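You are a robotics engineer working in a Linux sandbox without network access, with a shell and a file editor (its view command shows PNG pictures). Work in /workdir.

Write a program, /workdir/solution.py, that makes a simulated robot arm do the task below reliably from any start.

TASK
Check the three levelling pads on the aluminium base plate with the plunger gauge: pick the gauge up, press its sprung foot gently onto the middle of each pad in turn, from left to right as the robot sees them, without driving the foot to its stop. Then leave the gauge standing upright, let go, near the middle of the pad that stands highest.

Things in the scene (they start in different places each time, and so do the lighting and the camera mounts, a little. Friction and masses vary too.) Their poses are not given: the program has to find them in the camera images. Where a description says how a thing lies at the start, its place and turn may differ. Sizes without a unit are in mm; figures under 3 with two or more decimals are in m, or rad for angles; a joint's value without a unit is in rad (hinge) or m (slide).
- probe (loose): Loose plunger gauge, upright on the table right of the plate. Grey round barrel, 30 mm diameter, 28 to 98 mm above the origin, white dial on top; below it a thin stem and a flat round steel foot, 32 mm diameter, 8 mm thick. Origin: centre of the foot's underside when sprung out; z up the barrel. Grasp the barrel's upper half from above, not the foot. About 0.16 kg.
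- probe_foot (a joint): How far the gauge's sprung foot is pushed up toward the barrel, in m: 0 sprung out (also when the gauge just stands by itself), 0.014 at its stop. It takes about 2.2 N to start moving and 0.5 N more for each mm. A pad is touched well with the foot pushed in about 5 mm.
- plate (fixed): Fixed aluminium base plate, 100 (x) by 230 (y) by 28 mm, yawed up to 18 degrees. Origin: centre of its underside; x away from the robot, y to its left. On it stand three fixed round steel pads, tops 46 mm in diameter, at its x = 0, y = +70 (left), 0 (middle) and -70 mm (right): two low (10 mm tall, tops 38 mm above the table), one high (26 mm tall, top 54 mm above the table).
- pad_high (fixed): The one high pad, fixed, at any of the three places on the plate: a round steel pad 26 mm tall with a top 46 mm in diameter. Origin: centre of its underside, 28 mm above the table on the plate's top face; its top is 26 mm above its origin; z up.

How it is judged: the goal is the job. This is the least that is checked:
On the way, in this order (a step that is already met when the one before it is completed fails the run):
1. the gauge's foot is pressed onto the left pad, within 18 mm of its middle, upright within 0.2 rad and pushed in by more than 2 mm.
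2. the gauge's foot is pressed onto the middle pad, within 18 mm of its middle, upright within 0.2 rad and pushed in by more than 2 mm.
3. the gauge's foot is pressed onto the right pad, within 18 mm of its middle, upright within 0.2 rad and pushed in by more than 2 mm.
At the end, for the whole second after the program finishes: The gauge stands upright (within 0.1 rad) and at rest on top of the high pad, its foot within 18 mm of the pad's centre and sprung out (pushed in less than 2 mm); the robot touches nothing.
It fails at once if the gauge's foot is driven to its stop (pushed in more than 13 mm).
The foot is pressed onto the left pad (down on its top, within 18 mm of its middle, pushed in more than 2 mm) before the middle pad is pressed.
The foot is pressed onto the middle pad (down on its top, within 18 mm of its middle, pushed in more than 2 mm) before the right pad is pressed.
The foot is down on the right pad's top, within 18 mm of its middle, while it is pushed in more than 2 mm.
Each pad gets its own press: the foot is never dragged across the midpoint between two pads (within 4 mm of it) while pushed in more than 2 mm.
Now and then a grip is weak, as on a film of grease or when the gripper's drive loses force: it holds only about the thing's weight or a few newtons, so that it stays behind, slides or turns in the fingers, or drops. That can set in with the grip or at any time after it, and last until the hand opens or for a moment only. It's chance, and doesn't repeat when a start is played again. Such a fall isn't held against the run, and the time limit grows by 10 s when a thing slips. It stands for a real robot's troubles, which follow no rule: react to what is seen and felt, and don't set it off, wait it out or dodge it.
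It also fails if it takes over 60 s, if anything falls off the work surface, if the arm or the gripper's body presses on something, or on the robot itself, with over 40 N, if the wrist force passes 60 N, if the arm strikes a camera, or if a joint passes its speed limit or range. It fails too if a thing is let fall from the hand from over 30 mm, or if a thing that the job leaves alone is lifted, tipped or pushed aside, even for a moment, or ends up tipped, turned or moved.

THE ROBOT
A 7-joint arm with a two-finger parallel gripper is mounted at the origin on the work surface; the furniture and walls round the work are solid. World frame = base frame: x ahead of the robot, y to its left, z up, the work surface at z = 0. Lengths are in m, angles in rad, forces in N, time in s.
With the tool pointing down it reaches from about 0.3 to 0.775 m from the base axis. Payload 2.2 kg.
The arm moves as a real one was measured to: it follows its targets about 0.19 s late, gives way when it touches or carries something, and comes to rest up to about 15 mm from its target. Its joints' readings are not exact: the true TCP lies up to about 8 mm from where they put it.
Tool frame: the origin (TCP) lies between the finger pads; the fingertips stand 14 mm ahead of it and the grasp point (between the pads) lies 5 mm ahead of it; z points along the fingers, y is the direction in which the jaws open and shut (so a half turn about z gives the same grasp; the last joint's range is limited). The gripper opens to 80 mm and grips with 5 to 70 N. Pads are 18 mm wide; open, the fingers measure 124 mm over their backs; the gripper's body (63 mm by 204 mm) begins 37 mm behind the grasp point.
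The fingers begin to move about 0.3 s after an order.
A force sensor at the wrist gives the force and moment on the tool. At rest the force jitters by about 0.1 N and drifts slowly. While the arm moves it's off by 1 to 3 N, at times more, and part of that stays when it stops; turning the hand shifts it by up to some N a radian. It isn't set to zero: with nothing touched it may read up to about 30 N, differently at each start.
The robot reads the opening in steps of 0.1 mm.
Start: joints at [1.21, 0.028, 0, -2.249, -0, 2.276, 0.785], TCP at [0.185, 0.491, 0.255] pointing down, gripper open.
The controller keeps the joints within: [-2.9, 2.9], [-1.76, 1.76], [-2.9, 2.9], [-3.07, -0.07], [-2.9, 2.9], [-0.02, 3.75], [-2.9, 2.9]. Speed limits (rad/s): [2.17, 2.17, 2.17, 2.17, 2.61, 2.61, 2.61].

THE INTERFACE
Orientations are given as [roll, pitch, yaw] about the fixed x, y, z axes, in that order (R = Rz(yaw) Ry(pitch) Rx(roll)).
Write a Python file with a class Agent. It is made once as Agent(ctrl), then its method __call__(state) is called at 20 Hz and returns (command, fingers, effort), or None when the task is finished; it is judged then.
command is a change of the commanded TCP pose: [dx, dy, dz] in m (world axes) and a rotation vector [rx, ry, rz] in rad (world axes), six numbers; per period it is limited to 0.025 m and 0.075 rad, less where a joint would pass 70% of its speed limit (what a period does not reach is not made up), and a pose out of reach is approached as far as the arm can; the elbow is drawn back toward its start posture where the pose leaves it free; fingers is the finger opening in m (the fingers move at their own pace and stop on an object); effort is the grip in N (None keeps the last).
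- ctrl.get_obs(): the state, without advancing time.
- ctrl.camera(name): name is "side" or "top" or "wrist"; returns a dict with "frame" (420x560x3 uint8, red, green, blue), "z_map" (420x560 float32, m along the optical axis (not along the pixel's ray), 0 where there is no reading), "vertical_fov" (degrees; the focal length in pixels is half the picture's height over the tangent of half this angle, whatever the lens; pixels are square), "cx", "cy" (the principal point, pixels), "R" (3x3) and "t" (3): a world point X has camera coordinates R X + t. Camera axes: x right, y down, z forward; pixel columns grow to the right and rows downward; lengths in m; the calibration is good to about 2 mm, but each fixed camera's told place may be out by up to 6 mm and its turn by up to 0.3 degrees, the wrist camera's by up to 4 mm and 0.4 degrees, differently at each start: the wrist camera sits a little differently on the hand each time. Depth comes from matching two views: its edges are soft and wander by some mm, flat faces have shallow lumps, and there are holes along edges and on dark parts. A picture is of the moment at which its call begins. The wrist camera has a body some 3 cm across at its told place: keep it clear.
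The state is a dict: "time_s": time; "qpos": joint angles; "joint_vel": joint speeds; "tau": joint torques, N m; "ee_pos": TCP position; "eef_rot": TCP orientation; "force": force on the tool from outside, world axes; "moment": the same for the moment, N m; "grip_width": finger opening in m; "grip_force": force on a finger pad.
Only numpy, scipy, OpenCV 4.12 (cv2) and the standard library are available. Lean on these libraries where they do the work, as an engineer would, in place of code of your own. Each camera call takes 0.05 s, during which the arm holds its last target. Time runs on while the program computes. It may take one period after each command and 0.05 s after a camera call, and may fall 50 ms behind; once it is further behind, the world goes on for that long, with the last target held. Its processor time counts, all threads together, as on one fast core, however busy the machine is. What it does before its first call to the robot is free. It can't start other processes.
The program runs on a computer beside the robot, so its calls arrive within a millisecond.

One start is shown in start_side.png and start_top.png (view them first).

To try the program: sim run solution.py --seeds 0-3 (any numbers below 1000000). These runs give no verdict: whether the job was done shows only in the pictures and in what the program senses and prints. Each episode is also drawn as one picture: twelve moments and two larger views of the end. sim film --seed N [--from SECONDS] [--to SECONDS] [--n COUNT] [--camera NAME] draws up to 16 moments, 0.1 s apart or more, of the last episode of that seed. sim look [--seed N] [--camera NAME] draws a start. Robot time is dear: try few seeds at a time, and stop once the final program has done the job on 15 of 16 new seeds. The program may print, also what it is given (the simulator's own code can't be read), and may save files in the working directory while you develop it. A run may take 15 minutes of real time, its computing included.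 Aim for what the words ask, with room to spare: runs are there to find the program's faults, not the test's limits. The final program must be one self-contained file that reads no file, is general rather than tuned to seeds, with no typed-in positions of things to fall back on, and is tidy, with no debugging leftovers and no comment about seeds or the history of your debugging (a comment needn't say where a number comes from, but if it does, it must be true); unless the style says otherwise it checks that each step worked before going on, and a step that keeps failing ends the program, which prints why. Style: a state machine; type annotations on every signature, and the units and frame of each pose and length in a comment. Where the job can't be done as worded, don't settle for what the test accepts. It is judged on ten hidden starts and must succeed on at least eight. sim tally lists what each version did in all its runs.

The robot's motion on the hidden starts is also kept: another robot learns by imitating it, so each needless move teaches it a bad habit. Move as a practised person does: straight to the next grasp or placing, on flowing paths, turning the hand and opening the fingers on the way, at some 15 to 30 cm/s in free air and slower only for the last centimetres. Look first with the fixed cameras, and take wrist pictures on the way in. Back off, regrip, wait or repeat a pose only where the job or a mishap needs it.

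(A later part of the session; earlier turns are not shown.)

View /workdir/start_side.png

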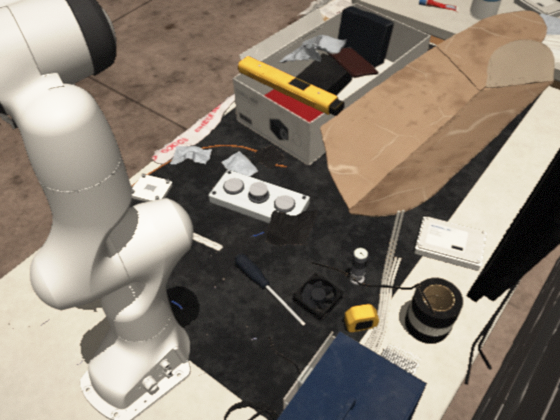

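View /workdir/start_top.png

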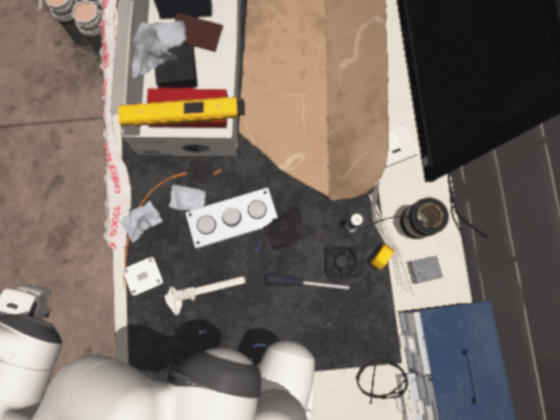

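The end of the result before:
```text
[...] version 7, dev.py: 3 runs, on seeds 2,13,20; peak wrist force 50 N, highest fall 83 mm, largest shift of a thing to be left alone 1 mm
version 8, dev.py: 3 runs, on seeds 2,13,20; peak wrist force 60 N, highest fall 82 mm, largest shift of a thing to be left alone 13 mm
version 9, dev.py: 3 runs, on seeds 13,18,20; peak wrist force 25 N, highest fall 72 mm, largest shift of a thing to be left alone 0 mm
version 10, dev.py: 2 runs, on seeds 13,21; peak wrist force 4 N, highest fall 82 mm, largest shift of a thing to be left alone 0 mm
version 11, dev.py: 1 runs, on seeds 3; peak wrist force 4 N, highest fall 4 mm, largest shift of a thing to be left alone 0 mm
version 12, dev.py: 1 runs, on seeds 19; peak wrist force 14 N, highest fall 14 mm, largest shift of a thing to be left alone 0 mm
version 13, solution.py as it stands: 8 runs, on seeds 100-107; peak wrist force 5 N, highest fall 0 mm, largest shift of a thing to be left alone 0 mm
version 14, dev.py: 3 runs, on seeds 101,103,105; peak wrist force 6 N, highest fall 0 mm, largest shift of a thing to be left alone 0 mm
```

```bash
cd /workdir && sed -n 322,800p solution.py
```

```text
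    points = points[keep]
    centres = points - BARREL_RADIUS * normals[keep]
    if len(points) < 60:
        return None
    votes = cKDTree(centres).query_ball_point(centres, 0.003, return_length=True)
    for _ in range(8):
        centre = centres[votes.argmax()]
        distance = np.linalg.norm(centres - centre, axis=1)
        core = centres[(distance < 0.03) & (votes >= votes.max() / 3)]
        votes[distance < 0.02] = 0
        centre = core.mean(0)
        axis = np.linalg.svd(core - centre, full_matrices=False)[2][0]
        gauge = measure_gauge(view, points, Gauge(centre - 0.063 * axis, axis))
        if gauge is None:
            continue
        # Well beyond the rings there is barrel on the foot's side and nothing on the dial's.
        beyond = np.outer([-1, 1], np.linspace(0.034, 0.042, 5))[..., None] * gauge.axis
        behind = view.sight(gauge.point(GROOVES_HEIGHT) + beyond)[1]
        foot_side, dial_side = (abs(behind + BARREL_RADIUS) < 0.008).sum(1) - (behind > 0).sum(1)
        if foot_side == dial_side:
            continue
        if dial_side > foot_side:
            gauge = Gauge(gauge.point(2 * GROOVES_HEIGHT), -gauge.axis)
        return gauge
    return None


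def find_dial(view: View, plate: Plate) -> Optional[Gauge]:
    """Find a standing gauge from above, by its flat white dial at the right height."""
    v, u = np.mgrid[0:view.depth.shape[0]:2, 0:view.depth.shape[1]:2]
    grid = view.lift(u, v)
    table = view.table_height()
    height = grid[..., 2] - table - GAUGE_TOP
    bright = (view.grey[v, u] > 120) & (view.depth[v, u] > 0.12) & (height > -0.01) & (height < HIGH_TOP + 0.01)
    _, labels, stats, _ = cv2.connectedComponentsWithStats(bright.astype(np.uint8))
    for label in np.nonzero(stats[1:, cv2.CC_STAT_AREA] > 80)[0] + 1:
        points = grid[labels == label]
        level = np.median(points[:, 2])
        flat = abs(points[:, 2] - level) < 0.003
        if flat.mean() < 0.6:
            continue
        centre, radius = cv2.minEnclosingCircle(points[flat, :2].astype(np.float32))
        base = np.array([*centre, table])
        base[2] += plate.relief(base)
        spread = np.linalg.svd(points[flat, :2] - centre, compute_uv=False) / np.sqrt(flat.sum())
        is_disc = abs(radius - BARREL_RADIUS) < 0.004 and bool(np.all(abs(spread - 0.007) < 0.0015))
        if is_disc and abs(level - base[2] - GAUGE_TOP) < 0.007:
            return Gauge(base, UP)
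    return None


class Scene:
    """What the fixed cameras show of the work surface, as maps over GRID."""

    def __init__(self, top: View, side: View) -> None:
        self.top, self.side = top, side
        points = np.vstack([top.surfaces(), side.surfaces()])
        points = points[points[:, 2] < 0.5]
        height = np.zeros(GRID.shape[:2])
        np.maximum.at(height, cells(points), points[:, 2])
        self.height = cv2.medianBlur(height.astype(np.float32), 3)  # m
        # Where a gauge would be hidden from above, and where free space is seen under something.
        self.covered = top.sight(at_height(GRID, GAUGE_TOP))[1] < -0.025
        self.overhang = (self.height > GAUGE_TOP + 0.025) & (side.sight(at_height(GRID, 0.05))[1] > 0)
        # The share of a ring round each cell that is taken by things about as tall as the gauge.
        tall = np.zeros(GRID.shape[:2])
        np.add.at(tall, cells(points[(points[:, 2] > 0.065) & (points[:, 2] < 0.125)]), 1)
        radius = np.hypot(*np.mgrid[-10:11, -10:11]) * CELL
        ring = (radius > 0.03) & (radius < 0.05)
        self.crowding = cv2.filter2D((tall > 1).astype(float), -1, ring / ring.sum())

    def gauge_spots(self, plate: Plate) -> list[Array]:
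        """The gauge's place (m) right of the plate if it is plainly seen, else the likeliest ones."""
        reach = np.linalg.norm(GRID, axis=-1)
        headroom = cv2.dilate(self.height, np.ones((25, 25))) < 0.26  # nothing tall where the hand would be
        in_front = (reach > 0.3) & (reach < 0.7) & (GRID[..., 0] > 0.2)
        allowed = in_front & headroom & (plate.local(GRID)[1] < -PLATE_HALF[1])
        from_top, from_side = np.full((2, *allowed.shape), -1.0)
        for view, layer in ((self.top, from_top), (self.side, from_side)):
            layer[allowed] = standing_score(view, at_height(GRID[allowed], 0.0))
            layer[:] = cv2.blur(cv2.dilate(layer, np.ones((3, 3))), (3, 3))
        score = from_top + from_side - 4 * self.crowding
        if score.max() > 2.0:
            return [at_height(GRID[np.unravel_index(score.argmax(), score.shape)], 0.0)]
        # Not plainly seen, so it probably stands under something; near places come first.
        score = from_side + self.covered - 8 * self.crowding - 5 * np.maximum(reach - 0.55, 0)
        spots = []
        for _ in range(MAX_TRIES):
            best = GRID[np.unravel_index(score.argmax(), score.shape)]
            spots.append(at_height(best, 0.0))
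            score[np.linalg.norm(GRID - best, axis=-1) < 0.10] = -np.inf
        return spots

    def forget(self, place: Array) -> None:
        """Take the gauge, found at place (m), off the map of obstacles."""
        self.height[(np.linalg.norm(GRID - place[:2], axis=-1) < 0.03) & ~self.overhang] = 0

    def obstruction(self, samples: Array) -> Array:
        """How much each set of sample points (m) runs into things; overhangs count for little."""
        index = cells(samples)
        depth = np.clip(self.height[index] + 0.010 - np.maximum(samples[..., 2], 0.022), 0, 0.02) / 0.02
        return np.sum(depth * np.where(self.overhang[index], 0.1, 1.0), axis=-1)

    def screening(self, samples: Array) -> float:
        """How many sample points (m) on a line of sight touch a surface that was seen."""
        return float(np.sum(abs(self.height[cells(samples)] - samples[:, 2]) < 0.02))

    def highest_between(self, start: Array, end: Array) -> float:
        """Height (m) of the tallest thing that the gauge is carried over from start to end (m)."""
        lane = np.linspace(start[:2], end[:2], 60)[:, None] + np.mgrid[-2:3, -2:3].reshape(2, -1).T * 0.012
        heights = self.height[cells(lane)]
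        return float(heights[heights < GAUGE_TOP + 0.01].max(initial=0.0))


# ------------------------------------------------------------------ moving

def hand_rotation(pose: Array) -> Rotation:
    """Tool axes to world axes for a hand pose."""
    return Rotation.from_rotvec([pose[4], pose[5], 0]) * Rotation.from_euler("xyz", [np.pi, 0, pose[3]])


def shifted(pose: Array, shift: Array) -> Array:
    """A hand pose moved by shift (m)."""
    return pose + np.append(shift, np.zeros(3))


def pose_around(gauge: Gauge, held: Gauge, yaw: float) -> Array:
    """The hand pose at a yaw (rad) for which the gauge has the pose held (tool frame)."""
    pose = np.array([0.0, 0.0, 0.0, yaw, 0.0, 0.0])
    axis = hand_rotation(pose).apply(held.axis)
    pose[4:] = (unit(np.cross(axis, gauge.axis)) * np.arccos(np.clip(axis @ gauge.axis, -1, 1)))[:2]
    return shifted(pose, gauge.origin - hand_rotation(pose).apply(held.origin))


def hold(slant: float) -> Gauge:
    """The gauge in the fingers (tool frame), its foot turned toward the camera by slant (rad)."""
    axis = -np.array([np.sin(slant), 0.0, np.cos(slant)])
    return Gauge(GRASP_POINT - GRIP_HEIGHT * axis, axis)


def hand_outline(pose: Array) -> Array:
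    """Points (m) to keep free for a hand pose: body, fingertips, camera and wrist."""
    body = np.mgrid[-0.04:0.041:0.02, -0.11:0.111:0.02, -0.032:-0.031]
    fingers = np.mgrid[-0.015:0.016:0.015, -0.065:0.066:0.013, 0.014:0.015]
    camera = np.mgrid[0.06:0.101:0.02, -0.02:0.021:0.02, -0.06:-0.059]
    wrist = np.mgrid[-0.06:0.061:0.06, -0.06:0.061:0.06, -0.25:-0.09:0.05]
    in_tool_frame = np.vstack([part.reshape(3, -1).T for part in (body, fingers, camera, wrist)])
    return hand_rotation(pose).apply(in_tool_frame) + pose[:3]


def yaw_range(place: Array) -> tuple[float, float]:
    """The hand's yaws (rad) that the last joint allows, with a margin, over a place (m)."""
    bearing = float(np.arctan2(place[1], place[0]))
    return bearing - 1.8, bearing + 3.35


@dataclass
class Stroke:
    """One smooth change of the hand pose. Strokes add up, so overlapping ones blend."""

    start: float  # s
    duration: float  # s
    change: Array  # hand pose difference
    bow: Array  # hand pose difference by which its middle leaves the straight line

    def offset(self, time: float) -> Array:
        """The part of the change made by a time (s)."""
        ramp = min(0.5, self.duration / 2)

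        def run_up(t: float) -> float:
            """Distance after t (s) of easing up to unit speed."""
            t = max(t, 0.0)
            return t - ramp / 2 if t > ramp else (t - ramp / np.pi * np.sin(np.pi * t / ramp)) / 2

        t, span = time - self.start, self.duration - ramp
        share = (run_up(t) - run_up(t - span)) / span
        return share * self.change + 4 * share * (1 - share) * self.bow


class Arm:
    """Plans the hand's path as strokes and turns it into commands."""

    def __init__(self, state: dict[str, Any]) -> None:
        self.state = state
        self.rest = np.array([*state["ee_pos"], state["eef_rot"][2], 0.0, 0.0])  # hand pose before the strokes
        self.strokes: list[Stroke] = []
        self.sent_position, self.sent_rotation = self.position.copy(), self.rotation  # the commanded pose (m)
        self.trim = np.zeros(6)  # m, rad: integral correction for friction and load
        self.trimming = np.ones(6)  # 0 on the axes along which the hand bears on something
        self.fingers = OPEN  # m

    @property
    def time(self) -> float:
        """The latest state's time (s)."""
        return self.state["time_s"]

    @property
    def position(self) -> Array:
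        """The TCP's measured position (m)."""
        return np.asarray(self.state["ee_pos"])

    @property
    def rotation(self) -> Rotation:
        """The measured rotation from tool axes to world axes."""
        return Rotation.from_euler("xyz", self.state["eef_rot"])

    @property
    def goal(self) -> Array:
        """The hand pose once all strokes are done."""
        return self.rest + sum(stroke.change for stroke in self.strokes)

    def planned(self, time: float) -> Array:
        """The hand pose planned for a time (s)."""
        return self.rest + sum(stroke.offset(time) for stroke in self.strokes)

    def move(self, goal: Array, speed: float = CRUISE, duration: Optional[float] = None) -> float:
        """Start a stroke to a hand pose at speed (m/s) or within duration (s); returns its end time."""
        origin = self.goal
        change, bow = goal - origin, np.zeros(6)
        if np.linalg.norm(change[:2]) > 0.2:  # swing round the robot's base
            share = np.linspace(0.2, 0.8, 7)
            line = origin[:2] + share[:, None] * change[:2]
            short = (MIN_REACH - np.linalg.norm(line, axis=1)) / (4 * share * (1 - share))
            bow[:2] = unit(line[3]) * max(0.0, short.max())
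        if duration is None:
            travel = max(np.linalg.norm(change[:3]) / speed, np.linalg.norm(change[3:]) / TURN_RATE)
            duration = travel + float(np.clip(travel, 0.3, 0.5))
        self.strokes.append(Stroke(self.time, duration, change, bow))
        return self.time + duration

    def halt(self) -> None:
        """Drop the rest of the planned path and coast to a stop."""
        coast = 0.3  # s
        here = self.planned(self.time)
        change = (self.planned(self.time + PERIOD) - here) / PERIOD * coast
        self.rest, self.strokes = here - change / 2, [Stroke(self.time - coast, 2 * coast, change, np.zeros(6))]

    def command(self) -> Array:
        """The next change of the commanded pose (m, rad)."""
        due = np.mean([self.planned(self.time - LAG * late) for late in (0.5, 1.0, 1.5)], axis=0)
        ahead = self.planned(self.time + PERIOD)
        error = np.append(due[:3] - self.position, (hand_rotation(due) * self.rotation.inv()).as_rotvec())
        pace = np.linalg.norm((ahead - due) * [1, 1, 1, 0.2, 0.2, 0.2]) / (LAG + PERIOD)  # m/s
        gain = np.array([2.2, 2.2, 1.5, 2.0, 2.0, 2.0]) / (1 + (pace / 0.07) ** 2)  # 1/s
        limit = np.repeat([0.008, 0.06], 3)
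        self.trim += gain * PERIOD * self.trimming * np.clip(error, -limit, limit)
        self.trim = np.clip(self.trim, -4 * limit, 4 * limit)

        step = ahead[:3] + self.trim[:3] - self.sent_position
        turn = (Rotation.from_rotvec(self.trim[3:]) * hand_rotation(ahead) * self.sent_rotation.inv()).as_rotvec()
        step = unit(step) * min(np.linalg.norm(step), 0.018)
        turn = unit(turn) * min(np.linalg.norm(turn), 0.06)
        self.sent_position = self.sent_position + step
        self.sent_rotation = Rotation.from_rotvec(turn) * self.sent_rotation
        while self.strokes and self.strokes[0].start + self.strokes[0].duration < self.time - 2 * LAG:
            self.rest = self.rest + self.strokes.pop(0).change
        return np.append(step, turn)


# ------------------------------------------------------------------ the job

class Step(Enum):
    SURVEY = auto()  # find plate and gauge with the fixed cameras
    REACH = auto()  # bring the open hand round the gauge
    GRASP = auto()  # close the fingers
    CARRY = auto()  # take the gauge to just above the pad that is due
    PRESS = auto()  # push the foot in on that pad
    SET_DOWN = auto()  # stand the gauge on that pad and open the fingers
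    WITHDRAW = auto()  # leave the gauge and check how it stands
    PUT_BACK = auto()  # after a slip on lifting: lower the gauge to where it was
    REGRIP = auto()  # after a slip: take a fresh hold of the standing gauge
    SEARCH = auto()  # after a loss: look for the gauge
    RIGHT = auto()  # stand a fallen gauge up, or first turn it so that it can be
    DONE = auto()


Ticks = Generator[None, None, None]  # yields once per control period
Handler = Generator[None, None, Step]  # the same, then returns the next step


class GiveUp(Exception):
    """The job cannot be finished."""


class Agent:
    """The state machine: each Step has a handler of its name."""

    plate: Plate
    scene: Scene
    gauge: Gauge  # where the gauge was last seen
    rested: Gauge  # where it was last lifted from

    def __init__(self, ctrl: Any) -> None:
        self.ctrl = ctrl
        self.arm = Arm(ctrl.get_obs())
        self.mount_error = np.zeros(3)  # m, tool frame: the wrist camera's told place less its true one
        self.spots: list[Array] = []  # m, where the gauge may be, until the wrist camera has seen it
        self.held = hold(0.0)  # tool frame: the gauge as last seen in the fingers
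        self.gripped: Optional[Gauge] = None  # tool frame: as first seen after closing them
        self.table = 0.0  # m, the table's z as the wrist camera saw it when searching
        self.pressed = 0  # pads checked so far
        self.failures: Counter[str] = Counter()
        self.ticks = self.run()

    def __call__(self, state: dict[str, Any]) -> Optional[tuple[Array, float, float]]:
        self.arm.state = state
        if next(self.ticks, Step.DONE) is Step.DONE:
            return None
        return self.arm.command(), self.arm.fingers, GRIP_FORCE

    def run(self) -> Ticks:
        """Go from step to step until the job is done or given up."""
        step = Step.SURVEY
        try:
            while step is not Step.DONE:
                self.say(step.name)
                step = yield from getattr(self, step.name.lower())()
        except GiveUp as reason:
            self.say(f"giving up: {reason}")

    def say(self, text: str) -> None:
        """Print a line of the job's log."""
        print(f"{self.arm.time:5.1f} s  {text}")

    def retry(self, trouble: str, step: Step) -> Step:
        """Count a failure and go on with step, unless it keeps happening."""
        self.failures[trouble] += 1
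        if self.failures[trouble] >= MAX_TRIES:
            raise GiveUp(f"{trouble}, {MAX_TRIES} times")
        self.say(trouble)
        return step

    def until(self, time: float, done: Callable[[], bool] = lambda: False) -> Ticks:
        """Let the arm move on until a time (s), or until done."""
        while self.arm.time < time and not done():
            yield

    # ---- looking and feeling

    def wrist_view(self) -> View:
        """A wrist picture, with the arm's state of the same moment."""
        self.arm.state = self.ctrl.get_obs()
        view = View(self.ctrl.camera("wrist"))
        view.eye = view.eye - self.arm.rotation.apply(self.mount_error)
        return view

    def to_tool(self, points: Array) -> Array:
        """World points in the tool frame (m)."""
        return (points - self.arm.position) @ self.arm.rotation.as_matrix()

    def in_tool(self, gauge: Gauge) -> Gauge:
        """A gauge pose in the tool frame."""
        return Gauge(self.to_tool(gauge.origin), self.arm.rotation.inv().apply(gauge.axis))

    def carried(self) -> Gauge:
        """Where the gauge is if it sits in the fingers as last seen."""
        rotation = self.arm.rotation
        return Gauge(self.arm.position + rotation.apply(self.held.origin), rotation.apply(self.held.axis))

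    def scenery(self, view: View) -> Array:
        """The picture's points (m) without those of the fingers."""
        points = view.cloud(3)
        x, y, z = self.to_tool(points).T
        return points[(abs(x) > 0.02) | (z > 0.018) | (abs(y) < self.arm.state["grip_width"] / 2 - 0.002)]

    def calibrate(self) -> None:
        """Measure the wrist camera's mounting error from where it sees the open fingers."""
        points = self.to_tool(self.wrist_view().cloud(2))
        points = points[(abs(points[:, 0]) < 0.02) & (points[:, 2] > 0) & (points[:, 2] < 0.008)]
        one, other = points[points[:, 1] > 0.03], points[points[:, 1] < -0.03]
        if min(len(one), len(other)) > 30:
            x = np.percentile(np.append(one[:, 0], other[:, 0]), 70) - FINGER_FRONT
            y = (np.percentile(one[:, 1], 8) + np.percentile(other[:, 1], 92)) / 2
            self.mount_error = np.clip([x, y, 0], -0.005, 0.005)

    def find_standing(self, view: View, near: Array, radius: float) -> Optional[Gauge]:
        """The gauge standing on table or plate within radius (m) of a place (m)."""
        steps = np.arange(-radius, radius + CELL / 2, CELL)
        bases = at_height(np.stack(np.meshgrid(steps, steps), -1).reshape(-1, 2) + near[:2], view.table_height())
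        bases[:, 2] += self.plate.relief(bases)
        score = standing_score(view, bases)
        if score.max() < 0.3:
            return None
        best = bases[score.argmax()]
        peak = (score > score.max() - 0.01) & (np.linalg.norm(bases - best, axis=1) < 0.03)
        barrel = fit_barrel(self.scenery(view), Gauge(np.median(bases[peak], axis=0), UP), view.eye)
        if barrel is None or not barrel.upright:
            return None
        ringed = match_grooves(view, barrel)
        if ringed is None and radius > 0.1 and self.scene.crowding[cells(best)] > 0.07:
            return None  # it may be a corner of something bigger
        return Gauge((ringed or barrel).point(0.05) - 0.05 * UP, UP)

    def look_ahead(self, radius: float) -> bool:
        """Update the pose of the gauge that the hand is reaching for; False if it is not seen."""
        view = self.wrist_view()
        if self.gauge.upright:
            seen = self.find_standing(view, self.gauge.origin, radius) or find_dial(view, self.plate)
        else:
            seen = measure_gauge(view, self.scenery(view), self.gauge)
        self.gauge = seen or self.gauge
        return seen is not None

    def look_in_hand(self) -> bool:
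        """Update the plate's pose and the gauge's seat in the fingers; False if the gauge is not seen."""
        view = self.wrist_view()
        points, expected = self.scenery(view), self.carried()
        if np.isfinite(view.sight(np.array([self.plate.pad(i) for i in range(3)]))[1]).sum() >= 2:
            beside_gauge = points[expected.local(points)[0] > 0.022]
            plate, share = fit_plate(beside_gauge, self.plate, (0.003, 0.001), turn=False)
            if share > 0.7:
                self.plate = plate
        seen = measure_gauge(view, points, expected)
        self.gauge = seen or expected
        if seen is not None:
            self.held = self.in_tool(seen)
            self.gripped = self.gripped or self.held
        return seen is not None

    def slipped(self) -> bool:
        """Whether the gauge has slid or turned in the fingers since they closed."""
        if self.gripped is None:
            return False
        moved = self.held.origin - self.gripped.origin
        return bool(abs(moved @ self.held.axis) > SLIP or np.linalg.norm(moved) > 6 * SLIP)

    def empty_handed(self) -> bool:
        """Whether the fingers have closed further than the barrel would let them."""
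        return self.arm.state["grip_width"] < 2 * BARREL_RADIUS - 0.003

    # ---- where to go

    @property
    def pad(self) -> int:
        """The pad that is due: each in turn, then the high one."""
        return self.pressed if self.pressed < 3 else self.plate.high

    def foot_gap(self) -> float:
        """Height (m) of the sprung-out foot above the due pad; negative when it is pushed in."""
        return float(self.carried().origin[2] - self.plate.pad(self.pad)[2])

    def off_centre(self) -> float:
        """Distance (m) of the foot from the due pad's middle."""
        return float(np.linalg.norm((self.carried().origin - self.plate.pad(self.pad))[:2]))

    def pose_over_pad(self, gap: float, yaw: float) -> Array:
        """The hand pose at a yaw (rad) with the gauge upright, gap (m) above the due pad."""
        return pose_around(Gauge(self.plate.pad(self.pad) + gap * UP, UP), self.held, yaw)

    def clear_yaw(self, bases: list[Array], preferred: float) -> float:
        """The yaw (rad) near the preferred one that best keeps the hand clear of its surroundings
        with the gauge upright at each base (m). The camera stays on the robot's side, from where
        it can look under overhangs."""
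        sight_line = np.linspace([0.02, 0, 0.03], [0.13, 0, -0.13], 16)  # m, tool frame: barrel to camera
        highest = min(yaw_range(base)[1] for base in bases)

        def cost(yaw: float) -> float:
            pose = pose_around(Gauge(np.zeros(3), UP), self.held, yaw)
            hand, sight = hand_outline(pose), hand_rotation(pose).apply(sight_line) + pose[:3]
            in_the_way = sum(self.scene.obstruction(hand + base) + self.scene.screening(sight + base) for base in bases)
            return in_the_way + 0.5 * abs(yaw - preferred)

        return float(min([*np.arange(1.3, highest, 0.1), np.clip(preferred, 1.3, highest)], key=cost))

    def plan_hold(self) -> float:
        """Choose how to hold the gauge and return the hand's yaw (rad).

        A fallen gauge is taken at a slant, so that the hand leans one way to pick it up and the
        other way to stand it up. That needs room, and a foot that points to the left or toward
        the robot; otherwise the gauge is first taken from straight above, to be turned."""
        if self.gauge.upright:
            self.held = hold(0.0)
            return self.clear_yaw([self.gauge.origin], 2.4)
        low, high = yaw_range(self.gauge.point(GRIP_HEIGHT))
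        heading = float(low + (np.arctan2(-self.gauge.axis[1], -self.gauge.axis[0]) - low) % (2 * np.pi))
        if heading > high:
            self.held = hold(-np.pi / 2)
            return heading - np.pi
        crowded = self.scene.obstruction(hand_outline(pose_around(self.gauge, hold(SLANT), heading))) > 2
```

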